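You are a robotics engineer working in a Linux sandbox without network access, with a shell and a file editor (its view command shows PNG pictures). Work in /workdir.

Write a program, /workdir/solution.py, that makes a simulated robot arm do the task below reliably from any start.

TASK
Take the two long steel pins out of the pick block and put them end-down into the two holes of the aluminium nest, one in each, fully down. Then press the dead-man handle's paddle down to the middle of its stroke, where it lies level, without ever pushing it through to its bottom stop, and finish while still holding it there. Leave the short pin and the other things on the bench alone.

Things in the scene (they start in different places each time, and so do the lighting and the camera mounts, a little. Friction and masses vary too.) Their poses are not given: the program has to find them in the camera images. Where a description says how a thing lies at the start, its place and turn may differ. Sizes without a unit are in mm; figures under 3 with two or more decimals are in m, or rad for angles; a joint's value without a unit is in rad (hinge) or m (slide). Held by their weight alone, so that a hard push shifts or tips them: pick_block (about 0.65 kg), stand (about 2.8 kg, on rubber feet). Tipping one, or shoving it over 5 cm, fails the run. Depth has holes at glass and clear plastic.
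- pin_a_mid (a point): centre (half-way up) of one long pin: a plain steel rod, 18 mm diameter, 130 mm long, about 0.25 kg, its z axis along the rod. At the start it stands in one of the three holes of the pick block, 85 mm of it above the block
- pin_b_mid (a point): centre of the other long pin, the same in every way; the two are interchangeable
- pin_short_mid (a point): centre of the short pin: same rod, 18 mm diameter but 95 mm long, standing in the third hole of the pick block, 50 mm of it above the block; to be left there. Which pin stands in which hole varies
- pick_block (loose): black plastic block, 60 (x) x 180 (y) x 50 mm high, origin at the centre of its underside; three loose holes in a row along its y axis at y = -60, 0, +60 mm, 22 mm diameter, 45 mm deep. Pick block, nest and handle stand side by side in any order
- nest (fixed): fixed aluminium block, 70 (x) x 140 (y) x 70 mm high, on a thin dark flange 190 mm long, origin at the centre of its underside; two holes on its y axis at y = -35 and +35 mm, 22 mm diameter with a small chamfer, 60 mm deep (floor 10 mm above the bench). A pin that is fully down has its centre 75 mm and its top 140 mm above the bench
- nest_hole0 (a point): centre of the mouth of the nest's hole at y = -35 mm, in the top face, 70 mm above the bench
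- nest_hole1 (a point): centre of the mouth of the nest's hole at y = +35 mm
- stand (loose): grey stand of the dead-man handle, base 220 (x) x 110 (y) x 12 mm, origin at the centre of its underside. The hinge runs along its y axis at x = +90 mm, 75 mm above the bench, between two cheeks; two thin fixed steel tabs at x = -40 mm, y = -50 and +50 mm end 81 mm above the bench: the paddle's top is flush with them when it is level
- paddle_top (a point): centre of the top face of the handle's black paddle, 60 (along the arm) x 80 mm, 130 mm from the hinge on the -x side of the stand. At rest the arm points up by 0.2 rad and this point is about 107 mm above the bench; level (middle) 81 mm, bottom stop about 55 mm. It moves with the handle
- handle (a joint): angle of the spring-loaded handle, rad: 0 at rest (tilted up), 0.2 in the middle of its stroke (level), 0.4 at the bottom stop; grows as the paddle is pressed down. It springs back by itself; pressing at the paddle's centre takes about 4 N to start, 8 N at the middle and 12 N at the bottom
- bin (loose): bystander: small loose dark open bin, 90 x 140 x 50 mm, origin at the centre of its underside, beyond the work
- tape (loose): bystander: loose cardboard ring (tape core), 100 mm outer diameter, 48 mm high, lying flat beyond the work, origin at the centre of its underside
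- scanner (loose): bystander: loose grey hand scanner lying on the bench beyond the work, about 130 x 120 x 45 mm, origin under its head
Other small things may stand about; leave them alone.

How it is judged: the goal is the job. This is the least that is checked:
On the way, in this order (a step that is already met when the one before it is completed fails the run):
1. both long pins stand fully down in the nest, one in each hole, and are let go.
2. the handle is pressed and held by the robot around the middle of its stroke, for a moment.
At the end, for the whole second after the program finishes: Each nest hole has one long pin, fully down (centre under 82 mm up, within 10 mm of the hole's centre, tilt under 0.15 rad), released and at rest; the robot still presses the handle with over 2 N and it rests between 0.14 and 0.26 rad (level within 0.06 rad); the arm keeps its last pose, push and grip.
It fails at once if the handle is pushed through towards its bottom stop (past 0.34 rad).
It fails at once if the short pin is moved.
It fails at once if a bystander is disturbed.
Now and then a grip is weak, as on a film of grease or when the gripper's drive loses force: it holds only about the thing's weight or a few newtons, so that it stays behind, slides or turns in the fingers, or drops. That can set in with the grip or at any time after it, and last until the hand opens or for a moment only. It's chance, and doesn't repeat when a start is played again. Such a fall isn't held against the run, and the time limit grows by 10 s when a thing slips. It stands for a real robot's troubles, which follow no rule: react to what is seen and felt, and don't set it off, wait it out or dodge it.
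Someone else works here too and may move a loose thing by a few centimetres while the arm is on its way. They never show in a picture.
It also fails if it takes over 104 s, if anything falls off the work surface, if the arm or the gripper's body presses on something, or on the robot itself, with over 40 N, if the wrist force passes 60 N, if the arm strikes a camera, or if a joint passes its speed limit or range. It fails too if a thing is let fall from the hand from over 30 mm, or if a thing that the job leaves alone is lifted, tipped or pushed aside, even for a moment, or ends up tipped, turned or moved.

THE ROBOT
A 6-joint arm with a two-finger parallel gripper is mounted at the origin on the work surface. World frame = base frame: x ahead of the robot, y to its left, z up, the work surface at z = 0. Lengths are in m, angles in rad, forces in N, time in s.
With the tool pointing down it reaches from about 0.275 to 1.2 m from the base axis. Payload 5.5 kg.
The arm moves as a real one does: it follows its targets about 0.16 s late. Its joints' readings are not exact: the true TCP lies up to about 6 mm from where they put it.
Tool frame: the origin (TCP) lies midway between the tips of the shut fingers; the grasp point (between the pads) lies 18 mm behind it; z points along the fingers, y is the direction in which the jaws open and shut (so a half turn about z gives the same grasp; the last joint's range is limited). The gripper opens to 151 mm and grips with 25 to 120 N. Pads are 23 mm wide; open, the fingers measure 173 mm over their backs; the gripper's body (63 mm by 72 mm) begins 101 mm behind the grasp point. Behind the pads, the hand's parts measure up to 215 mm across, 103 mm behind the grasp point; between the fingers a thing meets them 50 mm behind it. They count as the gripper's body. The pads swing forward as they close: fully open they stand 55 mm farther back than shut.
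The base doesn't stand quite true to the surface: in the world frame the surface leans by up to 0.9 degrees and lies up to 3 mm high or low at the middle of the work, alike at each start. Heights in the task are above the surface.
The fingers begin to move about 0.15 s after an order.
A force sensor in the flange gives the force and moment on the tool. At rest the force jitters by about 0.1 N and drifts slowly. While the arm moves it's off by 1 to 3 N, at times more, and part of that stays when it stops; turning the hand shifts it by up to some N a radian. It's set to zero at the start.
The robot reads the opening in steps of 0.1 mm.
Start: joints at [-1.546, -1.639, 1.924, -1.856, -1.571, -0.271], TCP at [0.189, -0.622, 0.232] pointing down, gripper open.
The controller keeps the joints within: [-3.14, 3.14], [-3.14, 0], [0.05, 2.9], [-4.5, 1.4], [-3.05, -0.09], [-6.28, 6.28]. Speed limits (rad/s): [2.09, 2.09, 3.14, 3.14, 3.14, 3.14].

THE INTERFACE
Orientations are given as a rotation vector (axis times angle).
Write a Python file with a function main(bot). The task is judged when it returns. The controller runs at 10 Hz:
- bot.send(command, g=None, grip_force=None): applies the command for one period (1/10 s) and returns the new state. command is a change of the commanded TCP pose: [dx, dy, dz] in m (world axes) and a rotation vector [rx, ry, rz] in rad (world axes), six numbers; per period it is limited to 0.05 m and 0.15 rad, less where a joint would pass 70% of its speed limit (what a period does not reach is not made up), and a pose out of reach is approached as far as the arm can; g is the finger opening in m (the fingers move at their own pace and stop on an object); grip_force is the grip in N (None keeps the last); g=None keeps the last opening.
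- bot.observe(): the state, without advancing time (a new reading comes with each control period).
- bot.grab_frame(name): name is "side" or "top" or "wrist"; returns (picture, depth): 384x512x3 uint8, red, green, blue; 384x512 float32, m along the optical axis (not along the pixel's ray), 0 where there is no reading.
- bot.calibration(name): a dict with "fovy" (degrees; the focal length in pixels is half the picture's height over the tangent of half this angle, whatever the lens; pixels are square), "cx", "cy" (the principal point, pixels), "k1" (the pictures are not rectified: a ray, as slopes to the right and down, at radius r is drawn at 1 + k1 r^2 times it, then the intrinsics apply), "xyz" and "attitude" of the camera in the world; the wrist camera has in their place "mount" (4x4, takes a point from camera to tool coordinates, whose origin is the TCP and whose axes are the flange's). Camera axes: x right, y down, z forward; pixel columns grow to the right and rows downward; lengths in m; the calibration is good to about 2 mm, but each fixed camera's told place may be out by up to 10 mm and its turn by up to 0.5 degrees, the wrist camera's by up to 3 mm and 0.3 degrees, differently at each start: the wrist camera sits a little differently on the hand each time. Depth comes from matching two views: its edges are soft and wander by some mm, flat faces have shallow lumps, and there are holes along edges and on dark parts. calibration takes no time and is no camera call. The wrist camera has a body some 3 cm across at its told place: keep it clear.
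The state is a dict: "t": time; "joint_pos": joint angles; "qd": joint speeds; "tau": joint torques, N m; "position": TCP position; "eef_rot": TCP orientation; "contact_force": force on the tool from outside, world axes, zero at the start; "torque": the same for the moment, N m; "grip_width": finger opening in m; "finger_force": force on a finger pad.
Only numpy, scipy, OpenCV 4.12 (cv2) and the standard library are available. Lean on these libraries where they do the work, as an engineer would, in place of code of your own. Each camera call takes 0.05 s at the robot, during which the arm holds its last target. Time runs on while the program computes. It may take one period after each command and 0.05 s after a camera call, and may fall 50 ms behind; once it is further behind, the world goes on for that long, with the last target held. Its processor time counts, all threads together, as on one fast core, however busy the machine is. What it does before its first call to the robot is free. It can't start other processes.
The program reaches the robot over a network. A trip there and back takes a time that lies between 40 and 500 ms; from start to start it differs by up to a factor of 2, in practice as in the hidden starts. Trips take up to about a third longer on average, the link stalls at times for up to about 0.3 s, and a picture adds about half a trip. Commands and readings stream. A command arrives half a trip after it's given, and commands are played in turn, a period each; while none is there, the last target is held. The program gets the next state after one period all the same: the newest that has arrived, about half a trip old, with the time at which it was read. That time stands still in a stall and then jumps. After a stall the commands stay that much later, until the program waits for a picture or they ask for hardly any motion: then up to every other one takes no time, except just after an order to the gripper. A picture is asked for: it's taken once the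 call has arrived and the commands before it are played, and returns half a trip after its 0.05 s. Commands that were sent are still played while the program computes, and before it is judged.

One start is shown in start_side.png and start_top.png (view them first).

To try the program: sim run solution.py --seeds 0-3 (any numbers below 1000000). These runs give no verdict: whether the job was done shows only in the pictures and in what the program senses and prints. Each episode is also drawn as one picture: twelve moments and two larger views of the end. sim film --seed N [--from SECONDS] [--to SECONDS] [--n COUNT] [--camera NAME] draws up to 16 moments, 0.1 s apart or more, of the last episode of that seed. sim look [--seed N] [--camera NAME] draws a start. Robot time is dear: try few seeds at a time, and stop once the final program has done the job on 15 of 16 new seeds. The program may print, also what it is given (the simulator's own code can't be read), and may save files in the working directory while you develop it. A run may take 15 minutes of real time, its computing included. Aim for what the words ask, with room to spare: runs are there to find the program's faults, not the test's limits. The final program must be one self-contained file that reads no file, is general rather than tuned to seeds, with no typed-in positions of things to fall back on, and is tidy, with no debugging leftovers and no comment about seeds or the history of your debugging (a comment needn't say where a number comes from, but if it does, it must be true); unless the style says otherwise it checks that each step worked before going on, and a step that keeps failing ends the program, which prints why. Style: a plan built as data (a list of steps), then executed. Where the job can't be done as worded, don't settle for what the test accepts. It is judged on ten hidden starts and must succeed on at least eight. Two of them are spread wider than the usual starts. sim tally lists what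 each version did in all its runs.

View /workdir/start_side.png

View /workdir/start_top.png

```bash
cd /workdir; ls -la; sim --help; sim run --help; sim look --help; sim film --help; nproc; python3 -c "import matplotlib; print(1)"
```

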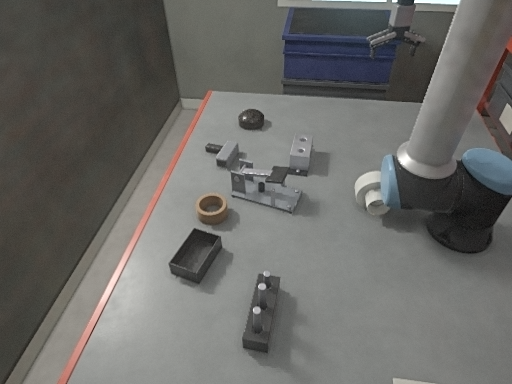

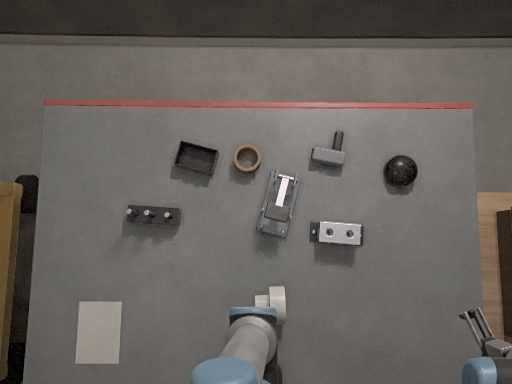

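```text
total 484
drwxr-xr-x  3 agent agent   4096 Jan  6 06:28 .
drwxr-xr-x 23 root  root    4096 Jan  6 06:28 ..
drwxr-xr-x  2 agent agent   4096 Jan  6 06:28 pics
-rw-r--r--  1 agent agent 246312 Jan  1  1970 start_side.png
-rw-r--r--  1 agent agent 232147 Jan  1  1970 start_top.png
usage: sim [-h] {run,look,film,tally} ...

positional arguments:
  {run,look,film,tally}

options:
  -h, --help            show this help message and exit
usage: sim run [-h] [--seeds SEEDS] [--film] program

positional arguments:
  program

options:
  -h, --help     show this help message and exit
  --seeds SEEDS
  --film
usage: sim look [-h] [--seed SEED] [--camera CAMERA]

options:
  -h, --help       show this help message and exit
  --seed SEED
  --camera CAMERA
usage: sim film [-h] [--seed SEED] [--from START] [--to STOP] [--n N]
                [--camera CAMERA]

options:
  -h, --help       show this help message and exit
  --seed SEED
  --from START
  --to STOP
  --n N
  --camera CAMERA
4
Traceback (most recent call last):
  File "<string>", line 1, in <module>
    import matplotlib; print(1)
    ^^^^^^^^^^^^^^^^^
ModuleNotFoundError: No module named 'matplotlib'
```

```bash
cd /workdir; mkdir -p data; for s in 1 2 3 4 5 6; do sim look --seed $s --camera top; done; sim look --seed 1 --camera wrist; ls pics
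cat > probe.py <<'E'
import numpy as np, pickle, time
def main(bot):
    s=bot.observe(); print(s)
    d={'s':s}
    for n in ['side','top','wrist']:
        c=bot.calibration(n); print(n,c)
        d[n]=(bot.grab_frame(n),c); print(bot.observe()['t'])
    pickle.dump(d,open('data/p0_%d.pkl'%int(time.time()*1000),'wb'))
E
sim run probe.py --seeds 0-1; ls data
```

```text
picture: /workdir/pics/look_1.png
picture: /workdir/pics/look_2.png
picture: /workdir/pics/look_3.png
picture: /workdir/pics/look_4.png
picture: /workdir/pics/look_5.png
picture: /workdir/pics/look_6.png
picture: /workdir/pics/look_7.png
look_1.png
look_2.png
look_3.png
look_4.png
look_5.png
look_6.png
look_7.png
seed 0: ran (1.95 s)
  peaks (forces smoothed over 0.04 s; joint_speed as a share of its limit): {'wrist_N': 0.03, 'joint_speed': 0.0}
  printed:
    {'t': 0.0, 'joint_pos': array([-1.54600282, -1.63870135,  1.92420528, -1.85629895, -1.57079897,
           -0.27100738]), 'qd': array([ 0.0009962 , -0.00038598, -0.00168495, -0.00095613, -0.00135037,
           -0.00015864]), 'tau': array([ 2.11708194e-01, -4.16594767e+01, -4.69447846e+01, -4.49028524e+00,
           -2.48462272e-03,  8.47192626e-03]), 'position': array([ 0.18947184, -0.62178543,  0.23200807]), 'eef_rot': array([ 2.52454440e+00, -1.86983320e+00, -4.52067737e-06]), 'contact_force': array([0., 0., 0.]), 'torque': array([-2.92566605e-05, -4.11650560e-04,  2.49011705e-04]), 'finger_force': 0.0, 'grip_width': 0.1508}
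    side {'fovy': 56.09296314147783, 'cx': 257.59778796152636, 'cy': 187.21759083759616, 'k1': -0.014789052422965106, 'xyz': array([0.50063208, 0.83725536, 0.83209587]), 'attitude': array([-0.21966417,  2.80659412, -1.28621217])}
    0.1667
    top {'fovy': 48.052133096453446, 'cx': 255.47270647600115, 'cy': 198.22465601282917, 'k1': 0.03855252185131907, 'xyz': array([ 0.41665308, -0.00662004,  1.56828943]), 'attitude': array([-2.14563043,  2.16624767, -0.15663081])}
    0.375
    wrist {'fovy': 58.794716212546945, 'cx': 262.80395138791306, 'cy': 194.6689692218514, 'k1': 0.014560126936158371, 'mount': array([[-1.79357765e-05, -9.32761802e-01, -3.60493302e-01,
             9.88800375e-02],
           [ 9.99999979e-01,  5.74494503e-05, -1.98401547e-04,
             1.03364648e-03],
           [ 2.05771527e-04, -3.60493298e-01,  9.32761781e-01,
            -2.23683604e-01],
           [ 0.00000000e+00,  0.00000000e+00,  0.00000000e+00,
             1.00000000e+00]])}
    0.6
seed 1: ran (1.85 s)
  peaks (forces smoothed over 0.04 s; joint_speed as a share of its limit): {'wrist_N': 0.03, 'joint_speed': 0.0}
  printed:
    {'t': 0.0, 'joint_pos': array([-1.54599937, -1.63869819,  1.92420046, -1.85630239, -1.57079799,
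           -0.27099825]), 'qd': array([-0.0001952 ,  0.00045387, -0.00143084, -0.0003108 ,  0.00196493,
            0.00134463]), 'tau': array([ 2.16332865e-01, -4.16874420e+01, -4.69342295e+01, -4.48711814e+00,
            2.10816719e-02,  1.98011056e-02]), 'position': array([ 0.18947448, -0.621789  ,  0.23200972]), 'eef_rot': array([ 2.52453635e+00, -1.86983834e+00,  1.60216611e-06]), 'contact_force': array([0., 0., 0.]), 'torque': array([0.00477126, 0.00318066, 0.00179786]), 'finger_force': 0.0, 'grip_width': 0.1508}
    side {'fovy': 56.09296314147783, 'cx': 257.59778796152636, 'cy': 187.21759083759616, 'k1': -0.014789052422965106, 'xyz': array([0.49991048, 0.8516434 , 0.84794615]), 'attitude': array([-0.15084311,  2.7997682 , -1.27208717])}
    0.1333
    top {'fovy': 48.052133096453446, 'cx': 255.47270647600115, 'cy': 198.22465601282917, 'k1': 0.03855252185131907, 'xyz': array([0.39326292, 0.00530155, 1.58666297]), 'attitude': array([-2.12827186,  2.1713336 , -0.15629172])}
    0.325
    wrist {'fovy': 58.794716212546945, 'cx': 262.80395138791306, 'cy': 194.6689692218514, 'k1': 0.014560126936158371, 'mount': array([[-1.79357765e-05, -9.32761802e-01, -3.60493302e-01,
             9.88797758e-02],
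           [ 9.99999979e-01,  5.74494503e-05, -1.98401547e-04,
             1.03498286e-03],
           [ 2.05771527e-04, -3.60493298e-01,  9.32761781e-01,
            -2.23682576e-01],
           [ 0.00000000e+00,  0.00000000e+00,  0.00000000e+00,
             1.00000000e+00]])}
    0.5083
2 run
p0_1799217005127.pkl
p0_1799217006865.pkl
```

```bash
cd /workdir; python3 -c "
import cv2,numpy as np,pickle,glob
ims=[cv2.imread('pics/look_%d.png'%i) for i in range(1,7)]
print(ims[0].shape)
cv2.imwrite('m.png',np.vstack([np.hstack(ims[:3]),np.hstack(ims[3:])]))
d=pickle.load(open(sorted(glob.glob('data/p0*'))[0],'rb'))
r=[]
for n in ['side','top','wrist']:
    (im,dp),c=d[n]
    v=dp[dp>0]; lo,hi=np.percentile(v,[2,90])
    cm=cv2.applyColorMap(np.clip((dp-lo)/(hi-lo)*255,0,255).astype('uint8'),cv2.COLORMAP_TURBO); cm[dp==0]=0
    r.append(np.vstack([im[...,::-1],cm]))
cv2.imwrite('m2.png',np.hstack(r))
"
```

View /workdir/m.png

View /workdir/m2.png

```text
(384, 512, 3)
```

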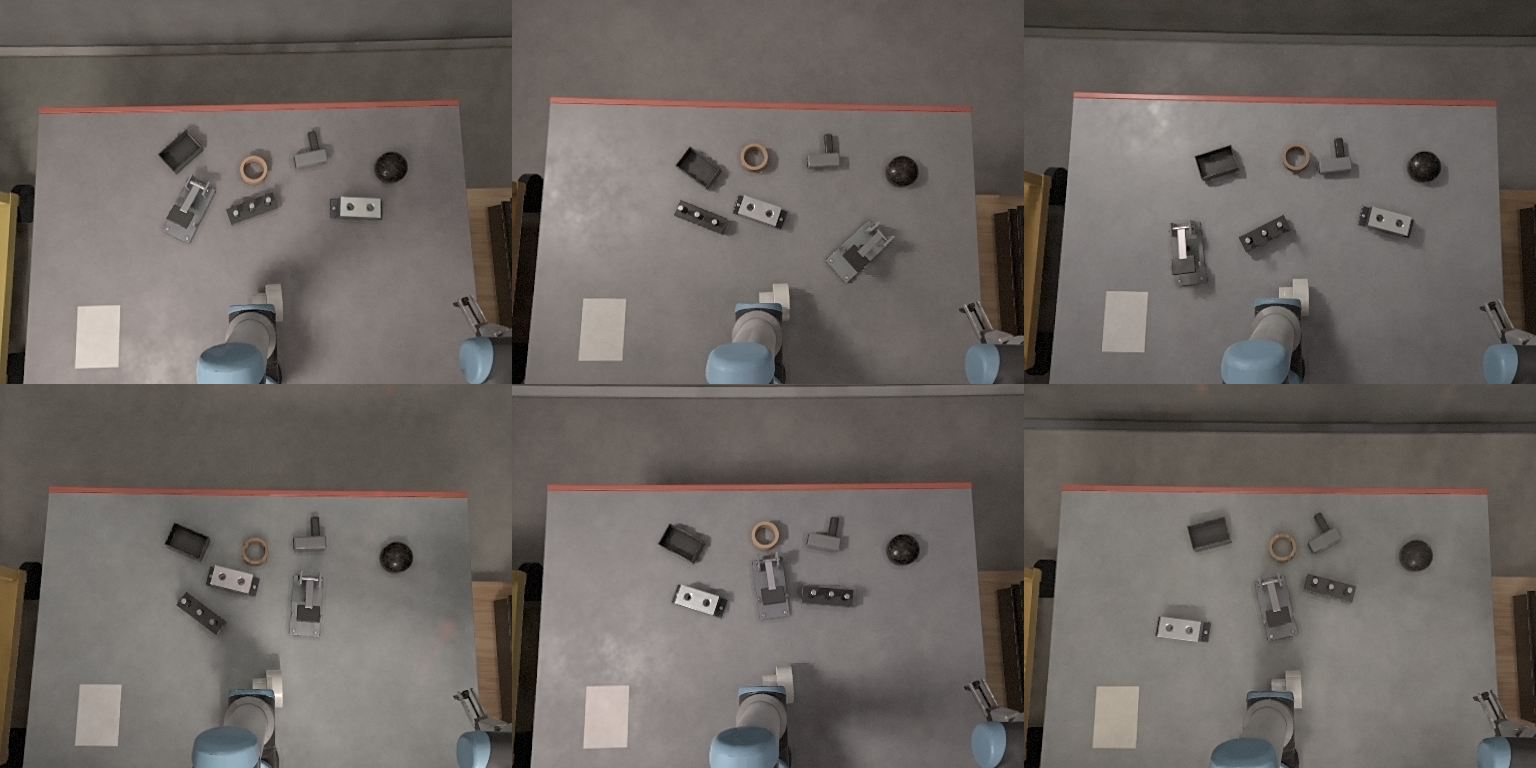

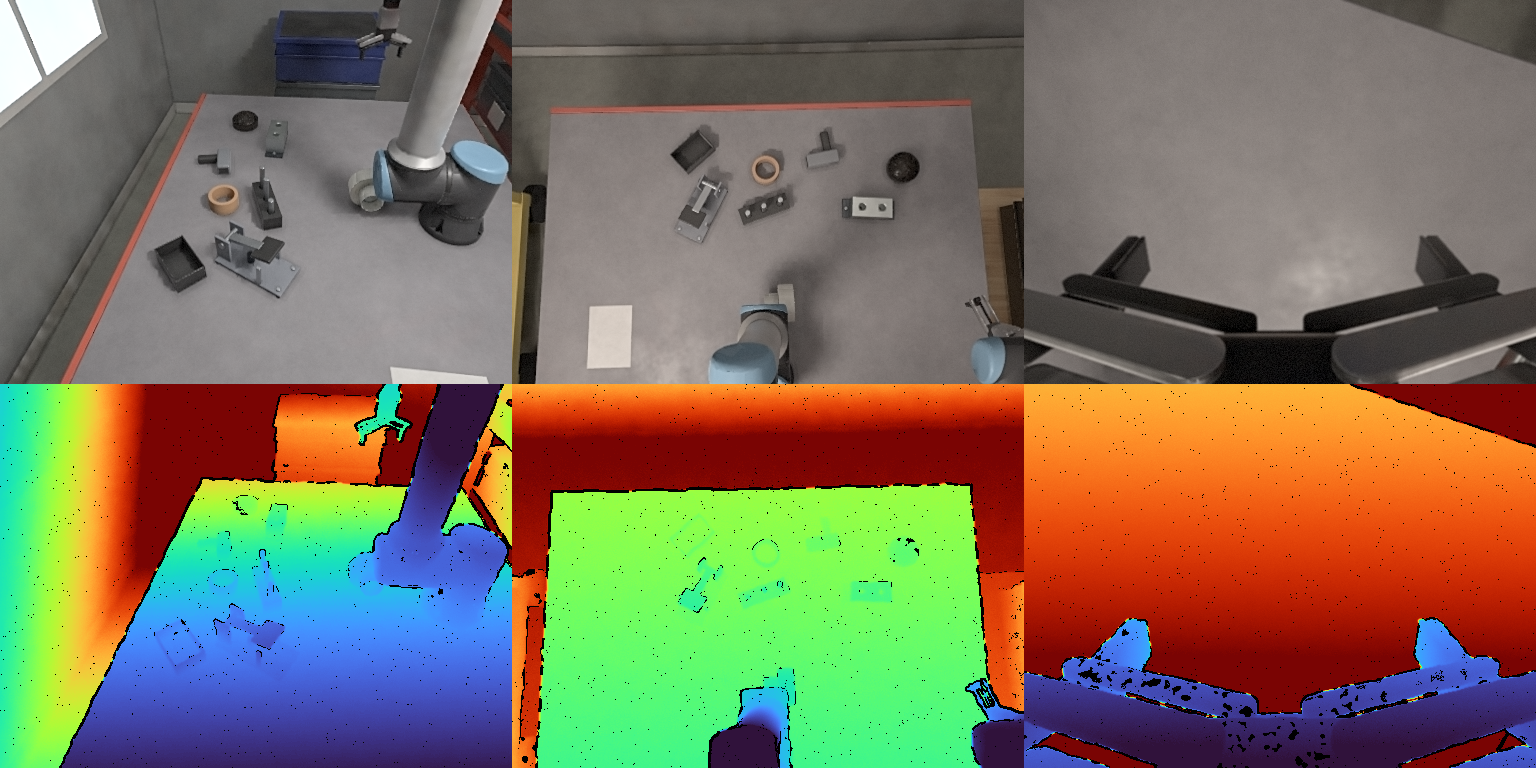

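```bash
cd /workdir; cat > lib.py <<'E'
import numpy as np, cv2
from scipy.spatial.transform import Rotation as Rot
def rays(c):
    f=192/np.tan(np.radians(c['fovy'])/2)
    u,v=np.meshgrid(np.arange(512),np.arange(384))
    d=np.stack([(u-c['cx'])/f,(v-c['cy'])/f],-1); r=d.copy()
    for _ in range(5): r=d/(1+c['k1']*(r**2).sum(-1,keepdims=True))
    return np.dstack([r,np.ones((384,512))])
def pose(c,s=None):
    if 'mount' in c:
        R=Rot.from_rotvec(s['eef_rot']).as_matrix(); M=c['mount']
        return R@M[:3,:3], s['position']+R@M[:3,3]
    return Rot.from_rotvec(c['attitude']).as_matrix(), c['xyz']
def cloud(dp,c,s=None):
    R,t=pose(c,s); return (rays(c)*dp[...,None])@R.T+t
def cmap(h,lo=-0.01,hi=0.15):
    return cv2.applyColorMap(np.clip((h-lo)/(hi-lo)*255,0,255).astype('uint8'),cv2.COLORMAP_TURBO)
E
python3 -c "
from lib import *
import pickle,glob
rows=[]
for f in sorted(glob.glob('data/p0*')):
  d=pickle.load(open(f,'rb'))
  r=[]
  for n in ['side','top']:
    (im,dp),c=d[n]
    P=cloud(dp,c); m=(dp>0)&(abs(P[...,2])<0.02)&(P[...,0]>0.3)&(P[...,0]<0.9)&(abs(P[...,1])<0.6)
    A=np.c_[P[m][:,:2],np.ones(m.sum())]; k=np.linalg.lstsq(A,P[m][:,2],rcond=None)[0]; print(n,k,np.std(A@k-P[m][:,2]))
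    h=P[...,2]-P[...,:2]@k[:2]-k[2]
    cm=cmap(h); cm[dp==0]=0
    r.append(cv2.resize(cm[110:310,140:440] if n=='top' else cm[100:366,100:340],None,fx=3 if n=='top' else 600/266,fy=3 if n=='top' else 600/266,interpolation=0))
  rows.append(np.hstack(r))
cv2.imwrite('m.png',np.vstack(rows))
"
```

View /workdir/m.png

```text
side [ 0.00132929 -0.01031542 -0.00278738] 0.003938762027467458
top [ 4.74259124e-04 -1.99190289e-03  1.12455633e-05] 0.004642209677654236
side [-0.00194162 -0.00476512 -0.0059988 ] 0.004663464244211214
top [ 0.00134263 -0.00611459  0.00648574] 0.004098362275988279
```

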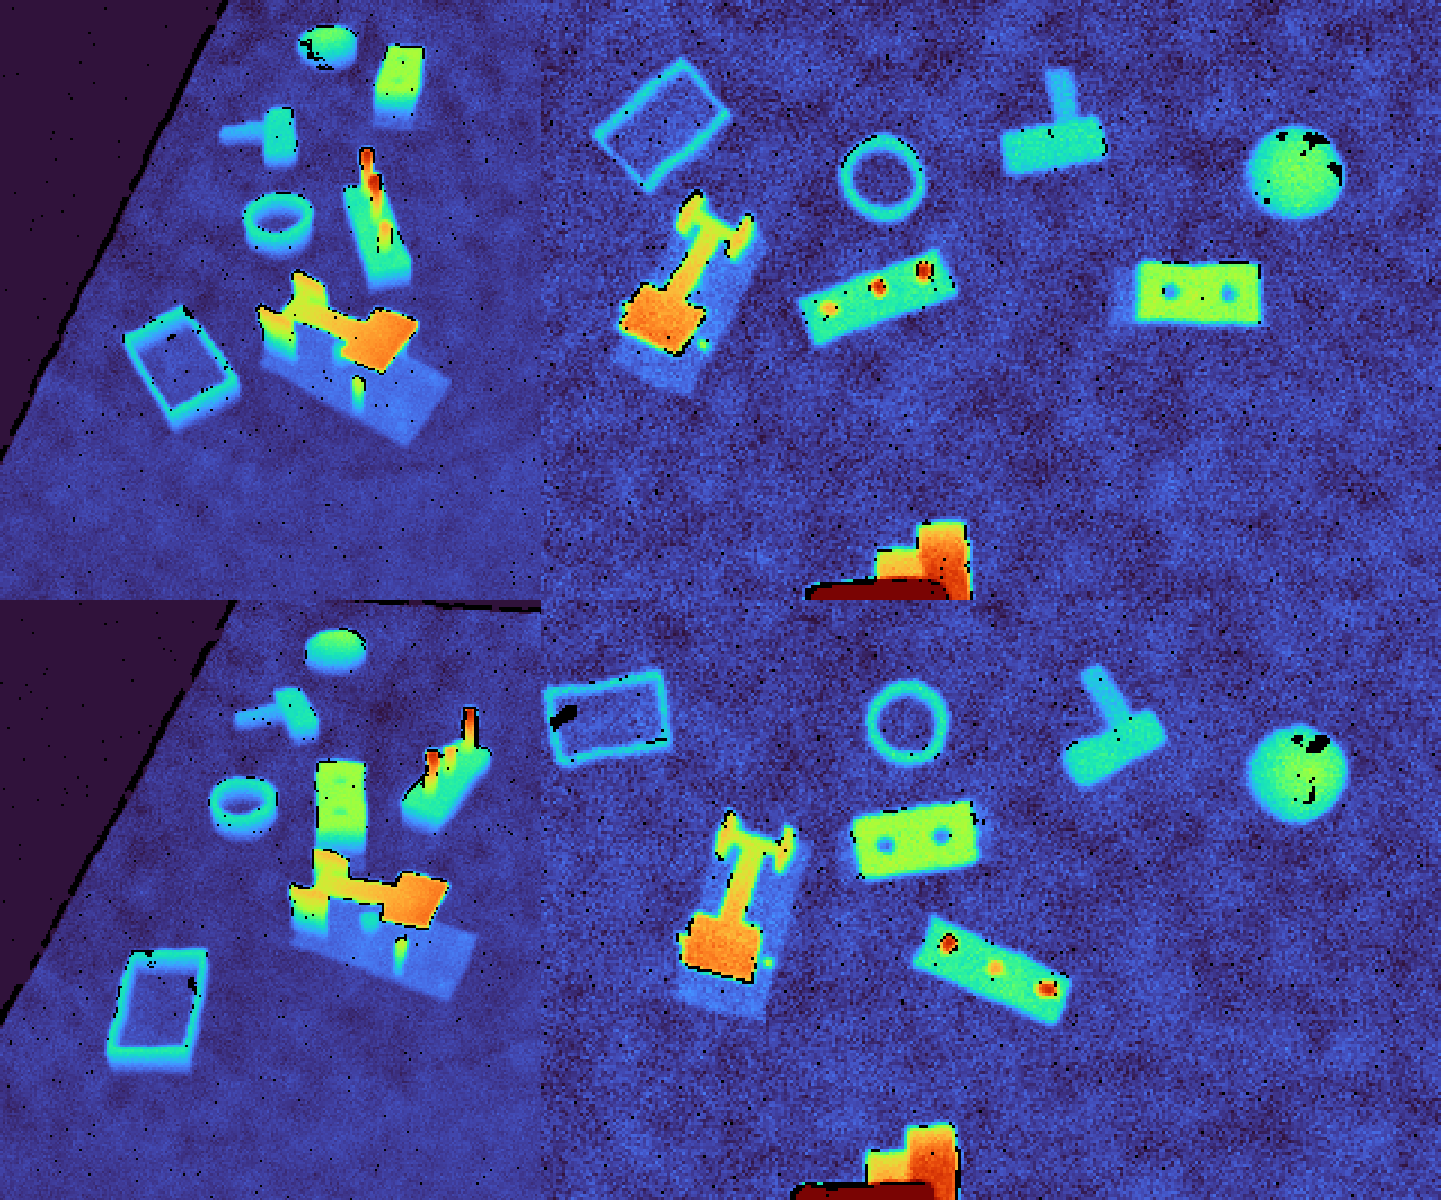

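```bash
cd /workdir; cat > coarse.py <<'E'
def fit_plane(P,tol=0.02):
    k=np.array([0,0,np.median(P[:,2])]); A=np.c_[P[:,:2],np.ones(len(P))]
    for t in (tol,tol/2,tol/3):
        m=abs(P[:,2]-A@k)<t; k=np.linalg.lstsq(A[m],P[m,2],rcond=None)[0]
    return k
def hmap(P,lo,shape,cell):
    ij=np.round((P[:,:2]-lo)/cell).astype(int); m=((ij>=0)&(ij<shape)).all(1)
    H=np.full(shape,-1,np.float32); np.maximum.at(H,tuple(ij[m].T),P[m,2]); return H
def box(x,y,cx,cy,sx,sy): return (abs(x-cx)<sx/2)&(abs(y-cy)<sy/2)
def m_block(x,y):
    h=np.where(box(x,y,0,0,.06,.18),.05,0.); 
    for c in (-.06,0,.06): h[np.hypot(x,y-c)<.009]=.11
    return h,box(x,y,0,0,.09,.21)
def m_nest(x,y):
    h=np.where(box(x,y,0,0,.07,.14),.07,0.)
    for c in (-.035,.035): h[np.hypot(x,y-c)<.009]=.04
    return h,box(x,y,0,0,.10,.17)
def m_stand(x,y):
    h=np.where(box(x,y,0,0,.22,.11),.012,0.)
    a=box(x,y,-.037,0,.06,.08)|box(x,y,.04,0,.1,.025); h[a]=(.081+(.09-x)*.2)[a]
    h[box(x,abs(y),.09,.04,.04,.012)]=.09
    return h,box(x,y,0,0,.23,.12)
def match(H,lo,cell,model,yaws):
    n=int(.135/cell); g=np.arange(-n,n+1)*cell; X,Y=np.meshgrid(g,g,indexing='ij')
    V=(H>-.5).astype('f'); Hc=np.clip(H,0,.15)*V; best=(9,)
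    for a in yaws:
        T,M=model(X*np.cos(a)+Y*np.sin(a),-X*np.sin(a)+Y*np.cos(a)); T=(T*M).astype('f'); M=M.astype('f')
        cc=lambda A,B: cv2.filter2D(A,-1,B,borderType=cv2.BORDER_CONSTANT)
        W=cc(V,M); E=(cc(Hc*Hc,M)-2*cc(Hc,T)+cc(V,T*T))/np.maximum(W,1); E[W<.5*M.sum()]=9
        i=np.unravel_index(E.argmin(),E.shape)
        if E[i]<best[0]: best=(E[i],lo+np.array(i)*cell,a)
    return np.sqrt(best[0]),best[1],best[2]
def survey(dp,c):
    P=cloud(dp,c)[dp>0]; P=P[(P[:,0]>.25)&(P[:,0]<1.0)&(abs(P[:,1])<.7)&(P[:,2]>-.05)]
    k=fit_plane(P[::7]); P[:,2]-=P[:,:2]@k[:2]+k[2]
    lo=np.array([.25,-.7]); H=hmap(P,lo,(150,280),.005)
    return {n:match(H,lo,.005,m,np.arange(-r,r,np.pi/24)) for n,m,r in [('block',m_block,np.pi/2),('nest',m_nest,np.pi/2),('stand',m_stand,np.pi)]}
E
python3 -c "
from lib import *
exec(open('coarse.py').read())
import pickle,glob,time
for f in sorted(glob.glob('data/p0*')):
  d=pickle.load(open(f,'rb')); (im,dp),c=d['top']; t=time.process_time(); print(survey(dp,c),time.process_time()-t)
"
cat lib.py coarse.py > probe.py; cat >> probe.py <<'E'
import pickle,time
def down(y): return Rot.from_euler('z',y)*Rot.from_euler('x',np.pi)
def main(bot):
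    s=bot.observe(); L=[]; F=[]
    cur=[s['position'].copy(),Rot.from_rotvec(s['eef_rot'])]
    def send(p,R,**k):
        s=bot.send(np.r_[p-cur[0],(R*cur[1].inv()).as_rotvec()],**k); cur[:]=[p,R]; L.append((p,R.as_rotvec(),s)); return s
    def move(p,R,v=.35,**k):
        p=np.array(p);p0,R0=cur; w=(R*R0.inv()).as_rotvec(); n=int(np.ceil(15*max(np.linalg.norm(p-p0)/v,np.linalg.norm(w)/1.2,.3)))
        for i in range(1,n+1):
            u=i/n;u=u*u*(3-2*u); send(p0+u*(p-p0),Rot.from_rotvec(w*u)*R0,**k)
        wait(6)
    def wait(n,**k):
        for i in range(n): send(*cur,**k)
    def snap(n):
        f=bot.grab_frame('wrist'); F.append((n,f,bot.observe()))
    im,dp=bot.grab_frame('top'); o=survey(dp,bot.calibration('top')); print(o)
    _,p,a=o['nest']
    move([*p,.25],down(a-np.pi/2),g=.05); snap('nest')
    move([*p,.16],down(a-np.pi/2)); snap('nest')
    move([*p,.16],down(a)); snap('nest')
    move([*p,.2],down(a+np.pi/2)); snap('nest')
    _,p,a=o['stand']
    p=p-.037*np.array([np.cos(a),np.sin(a)])
    move([*p,.2],down(a),g=0); snap('stand')
    move([*p,.13],down(a)); snap('stand');move([*p,.2],down(a))
    _,p,a=o['block']
    move([*p,.22],down(a),g=.05); snap('block')
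    move([*p,.22],down(a-np.pi/2)); snap('block')
    move([*p,.16],down(a-np.pi/2)); snap('block')
    pickle.dump((L,F,bot.calibration('wrist'),o),open('data/p1.pkl','wb'))
E
sim run probe.py --seeds 2
python3 -c "
from lib import *
exec(open('coarse.py').read())
import pickle
L,F,c,o=pickle.load(open('data/p1.pkl','rb'))
A=[];B=[]
for n,(im,dp),s in F:
  P=cloud(dp,c,s); print(n,fit_plane(P[(dp>0)&(abs(P[...,2])<.03)]),s['position'],s['contact_force'].round(1),s['grip_width'])
  cm=cmap(P[...,2]); cm[dp==0]=0; A.append(im[...,::-1]);B.append(cm)
for n,X in (('m',A),('m2',B)): cv2.imwrite(n+'.png',np.vstack([np.hstack(X[i:i+3]) for i in (0,3,6)]))
for p,r,s in L[:75]: print(round(s['t'],3),p.round(4),((s['position']-p)*1000).round(1),s['contact_force'].round(1),s['grip_width'],abs(s['qd']).max().round(3))
"
```

View /workdir/m.png

View /workdir/m2.png

```text
{'block': (np.float32(0.015716266), array([0.58, 0.01]), np.float64(0.39269908169872525)), 'nest': (np.float32(0.01775644), array([ 0.57, -0.37]), np.float64(-0.1308996938995739)), 'stand': (np.float32(0.025782997), array([0.58 , 0.245]), np.float64(-0.5235987755983018))} 7.511142911
{'block': (np.float32(0.014268113), array([ 0.5  , -0.145]), np.float64(-0.3926990816987235)), 'nest': (np.float32(0.018457977), array([ 0.65 , -0.055]), np.float64(0.13089969389957568)), 'stand': (np.float32(0.02462053), array([0.56, 0.16]), np.float64(-0.2617993877991527))} 7.234867297000001
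seed 2: ran (30.02 s, 4.2 s of it while the program computed)
  peaks (forces smoothed over 0.04 s; joint_speed as a share of its limit): {'wrist_N': 2.05, 'joint_speed': 0.37}; upsets: ['stand was moved 19 mm at 19.0 s']
  printed:
    {'block': (np.float32(0.016418856), array([0.555, 0.22 ]), np.float64(-0.3926990816987235)), 'nest': (np.float32(0.018449623), array([0.58, 0.01]), np.float64(-0.2617993877991487)), 'stand': (np.float32(0.02397166), array([ 0.44 , -0.355]), np.float64(-0.7853981633974509))}
seed 2 drawn, picture: /workdir/pics/film_3_2.png
1 run
nest [ 0.00850694 -0.01506903  0.00084988] [0.57999922 0.00999643 0.25000564] [-0.4 -0.9 -0.3] 0.050024
nest [ 0.00857833 -0.0150644   0.00076417] [0.57999679 0.00999837 0.16000839] [-0.6 -1.3 -0.1] 0.050024
nest [ 0.01286031 -0.01580481 -0.00153827] [0.57999774 0.00999659 0.16000378] [0.5 0.5 0.3] 0.050024
nest [ 0.01368701 -0.01325392 -0.00226335] [0.57999837 0.00999369 0.20000217] [-1.6  1.3 -0.6] 0.050024
stand [ 0.00474705 -0.02080626 -0.00116022] [ 0.41383621 -0.32883871  0.20000231] [0.1 0.9 0.1] 0.0
stand [ 0.00478451 -0.02079075 -0.00122606] [ 0.41383076 -0.32883769  0.13001188] [ 0.6  0.2 -0.3] 0.0
block [ 0.01429325 -0.01385726 -0.00078193] [0.55499865 0.21999649 0.22000536] [0.4 0.8 0.4] 0.050024
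block [ 0.01035399 -0.01152433  0.00079307] [0.5549991  0.21999757 0.22000276] [-1.2 -1.9  0.5] 0.050024
block [ 0.01067006 -0.01148858  0.00060578] [0.55499504 0.21999683 0.16000331] [-0.3 -1.   0.2] 0.050024
4.433 [ 0.1906 -0.62    0.2321] [-1.1 -1.8 -0. ] [ 0.1 -0.2  0.1] 0.1508 0.001
4.533 [ 0.1939 -0.6147  0.2322] [-4.2 -6.8 -0.2] [-0.5 -0.2  0.6] 0.1508 0.014
4.633 [ 0.1991 -0.6062  0.2325] [ -8.7 -14.1  -0.4] [-0.2 -0.7  0.6] 0.14456 0.046
4.733 [ 0.2063 -0.5946  0.2328] [-13.5 -21.9  -0.6] [ 0.8 -1.1  0.9] 0.13197599999999998 0.101
4.833 [ 0.2151 -0.5803  0.2332] [-18.1 -29.4  -0.9] [ 0.4 -0.6  0.1] 0.115752 0.164
4.933 [ 0.2255 -0.5635  0.2337] [-22.4 -36.3  -1. ] [-1.3 -1.1 -0.5] 0.096512 0.226
5.033 [ 0.2374 -0.5443  0.2342] [-26.3 -42.7  -1.3] [-1.3 -0.9 -2. ] 0.07789599999999999 0.284
5.133 [ 0.2505 -0.5231  0.2348] [-29.8 -48.6  -1.3] [-0.9 -2.1 -0.5] 0.06188 0.346
5.233 [ 0.2648 -0.5     0.2355] [-33.  -53.9  -1.4] [-0.2 -0.6 -0.9] 0.050128 0.405
5.333 [ 0.2801 -0.4753  0.2362] [-35.7 -58.5  -1.5] [-0.4 -0.7 -1.2] 0.050024 0.467
5.433 [ 0.2962 -0.4491  0.2369] [-38.1 -62.6  -1.6] [-0.9 -0.2  0.3] 0.050024 0.527
5.525 [ 0.313  -0.4219  0.2377] [-41.5 -68.2  -1.8] [-2.7 -0.6 -0.3] 0.050024 0.581
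5.625 [ 0.3305 -0.3937  0.2385] [-43.2 -71.2  -1.8] [-0.6 -0.7  0.7] 0.050024 0.641
5.733 [ 0.3483 -0.3648  0.2393] [-43.2 -71.4  -1.8] [ 0.6 -2.3  0.2] 0.050024 0.706
5.833 [ 0.3665 -0.3355  0.2402] [-44.1 -73.3  -1.8] [0.3 0.1 0.1] 0.050024 0.765
5.933 [ 0.3847 -0.3059  0.241 ] [-44.8 -74.4  -2. ] [-1.2 -3.3 -1.5] 0.050024 0.819
6.025 [ 0.403  -0.2763  0.2418] [-46.6 -77.4  -2.1] [-0.2 -0.2  1. ] 0.050024 0.862
6.133 [ 0.4212 -0.247   0.2427] [-45. -75.  -2.] [-0.6 -1.4 -0.3] 0.050024 0.906
6.233 [ 0.439  -0.2181  0.2435] [-44.7 -74.4  -2. ] [-0.1 -1.1 -0.1] 0.050024 0.936
6.333 [ 0.4564 -0.1899  0.2443] [-44.  -73.3  -2. ] [-0.   0.3 -0.8] 0.050024 0.951
6.433 [ 0.4733 -0.1626  0.2451] [-42.9 -71.6  -2. ] [ 0.2 -0.8 -0.7] 0.050024 0.951
6.533 [ 0.4894 -0.1365  0.2458] [-41.5 -69.2  -1.9] [ 3.  -1.5  0.1] 0.050024 0.936
6.633 [ 0.5047 -0.1118  0.2465] [-39.8 -66.3  -1.8] [-1.6 -2.1 -0.2] 0.050024 0.908
6.733 [ 0.519  -0.0887  0.2472] [-37.7 -62.7  -1.7] [ 2.  -0.2 -1.1] 0.050024 0.865
6.833 [ 0.5321 -0.0675  0.2478] [-35.2 -58.6  -1.5] [ 1.  -0.8  0.4] 0.050024 0.812
6.933 [ 0.544  -0.0483  0.2483] [-32.4 -53.8  -1.4] [ 0.2 -0.2  1.5] 0.050024 0.75
7.033 [ 0.5544 -0.0315  0.2488] [-29.2 -48.4  -1.2] [-0.5  0.5  0. ] 0.050024 0.679
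7.125 [ 0.5632 -0.0171  0.2492] [-26.6 -44.1  -1.1] [ 1.5 -0.1  0.4] 0.050024 0.608
7.233 [ 0.5703 -0.0056  0.2496] [-21.7 -35.9  -0.9] [-0.6 -0.9  0.5] 0.050024 0.519
7.325 [0.5756 0.0029 0.2498] [-18.2 -30.   -0.8] [-1.3  0.  -0.3] 0.050024 0.441
7.433 [0.5789 0.0082 0.2499] [-12.8 -21.   -0.5] [-0.1 -1.3  0.5] 0.050024 0.344
7.533 [0.58 0.01 0.25] [ -7.7 -12.7  -0.3] [ 0.4 -1.1  0.3] 0.050024 0.251
7.633 [0.58 0.01 0.25] [-3.5 -5.7 -0.1] [-0.1 -0.6 -0.4] 0.050024 0.154
7.733 [0.58 0.01 0.25] [-1.2 -2.  -0.1] [-0.2 -0.7 -0.8] 0.050024 0.069
7.833 [0.58 0.01 0.25] [-0.4 -0.6 -0. ] [-0.5 -1.1 -0.5] 0.050024 0.023
7.933 [0.58 0.01 0.25] [-0.1 -0.2 -0. ] [-0.7 -1.2 -0.3] 0.050024 0.006
8.033 [0.58 0.01 0.25] [-0. -0. -0.] [-0.5 -1.  -0. ] 0.050024 0.002
8.125 [0.58 0.01 0.25] [-0. -0.  0.] [-0.2 -0.9 -0.1] 0.050024 0.003
8.433 [0.58   0.01   0.2406] [-0.   0.   9.4] [-0.6 -1.  -0. ] 0.050024 0.002
8.533 [0.58   0.01   0.2183] [ 0.2 -0.  30.8] [-0.3 -0.8  1.2] 0.050024 0.068
8.633 [0.58   0.01   0.1917] [ 0.4 -0.1 50.6] [ 0.1 -1.8  1.8] 0.050024 0.235
8.733 [0.58   0.01   0.1694] [ 0.7 -0.2 56.3] [ 1.5 -1.3 -0.6] 0.050024 0.398
8.833 [0.58 0.01 0.16] [ 0.6 -0.2 42.8] [-1.2 -1.7  0.7] 0.050024 0.454
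8.933 [0.58 0.01 0.16] [ 0.2 -0.1 20.8] [-0.6 -0.  -2.4] 0.050024 0.354
9.033 [0.58 0.01 0.16] [-0.2  0.   7. ] [-1.3 -0.8 -2.5] 0.050024 0.175
9.133 [0.58 0.01 0.16] [-0.3  0.1  1.8] [-0.5 -1.4 -1. ] 0.050024 0.057
9.233 [0.58 0.01 0.16] [-0.1  0.   0.5] [-0.5 -1.3 -0.2] 0.050024 0.018
9.333 [0.58 0.01 0.16] [-0.   0.   0.1] [-0.6 -1.4 -0.3] 0.050024 0.004
9.433 [0.58 0.01 0.16] [-0.  0.  0.] [-0.5 -0.8  0.1] 0.050024 0.001
9.733 [0.58 0.01 0.16] [ 0. -0.  0.] [-0.9 -1.5 -0.1] 0.050024 0.001
9.825 [0.58 0.01 0.16] [-0.  0. -0.] [-0.5 -1.3  0.1] 0.050024 0.003
9.933 [0.58 0.01 0.16] [ 0. -0.  0.] [-0.7 -1.7 -0.4] 0.050024 0.073
10.033 [0.58 0.01 0.16] [ 0. -0.  0.] [-0.8 -0.6  0.7] 0.050024 0.231
10.133 [0.58 0.01 0.16] [ 0. -0.  0.] [ 0.  -1.6 -0.3] 0.050024 0.41
10.233 [0.58 0.01 0.16] [ 0. -0.  0.] [-0.8 -1.7  0.3] 0.050024 0.581
10.333 [0.58 0.01 0.16] [-0. -0.  0.] [ 0.2 -0.8 -0.3] 0.050024 0.731
10.433 [0.58 0.01 0.16] [-0. -0.  0.] [-0.3 -1.1  0.4] 0.050024 0.861
10.533 [0.58 0.01 0.16] [-0. -0.  0.] [-0.2 -0.4 -0.2] 0.050024 0.967
10.633 [0.58 0.01 0.16] [-0.  0.  0.] [ 0.4 -0.4 -1.4] 0.050024 1.052
10.733 [0.58 0.01 0.16] [-0. -0. -0.] [-0.1 -0.3 -0.4] 0.050024 1.111
10.833 [0.58 0.01 0.16] [-0. -0.  0.] [-0.5 -1.6  0.5] 0.050024 1.148
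10.933 [0.58 0.01 0.16] [-0. -0.  0.] [ 0.1 -0.6  0.1] 0.050024 1.161
11.025 [0.58 0.01 0.16] [-0.  0.  0.] [-0.3 -0.3  0.9] 0.050024 1.153
11.133 [0.58 0.01 0.16] [-0. -0.  0.] [-0.2  0.8  0.1] 0.050024 1.118
11.233 [0.58 0.01 0.16] [-0. -0.  0.] [-0.3  0.2  0.3] 0.050024 1.059
11.333 [0.58 0.01 0.16] [-0. -0.  0.] [-0.9 -0.4 -0.6] 0.050024 0.98
11.433 [0.58 0.01 0.16] [-0.  0.  0.] [0.3 1.1 0.4] 0.050024 0.875
11.533 [0.58 0.01 0.16] [-0. -0.  0.] [ 0.3  0.6 -0.3] 0.050024 0.748
11.633 [0.58 0.01 0.16] [-0. -0.  0.] [-0.1  1.3 -0.5] 0.050024 0.596
11.733 [0.58 0.01 0.16] [-0. -0.  0.] [0.4 1.1 0.3] 0.050024 0.422
11.825 [0.58 0.01 0.16] [-0. -0.  0.] [0.4 0.2 0.7] 0.050024 0.243
11.933 [0.58 0.01 0.16] [-0. -0.  0.] [0.4 0.8 0.7] 0.050024 0.083
12.033 [0.58 0.01 0.16] [-0.  0. -0.] [0.7 0.5 0.6] 0.050024 0.025
12.133 [0.58 0.01 0.16] [-0. -0.  0.] [0.5 0.7 0.1] 0.050024 0.008
12.233 [0.58 0.01 0.16] [ 0. -0.  0.] [0.6 0.5 0.5] 0.050024 0.002
```

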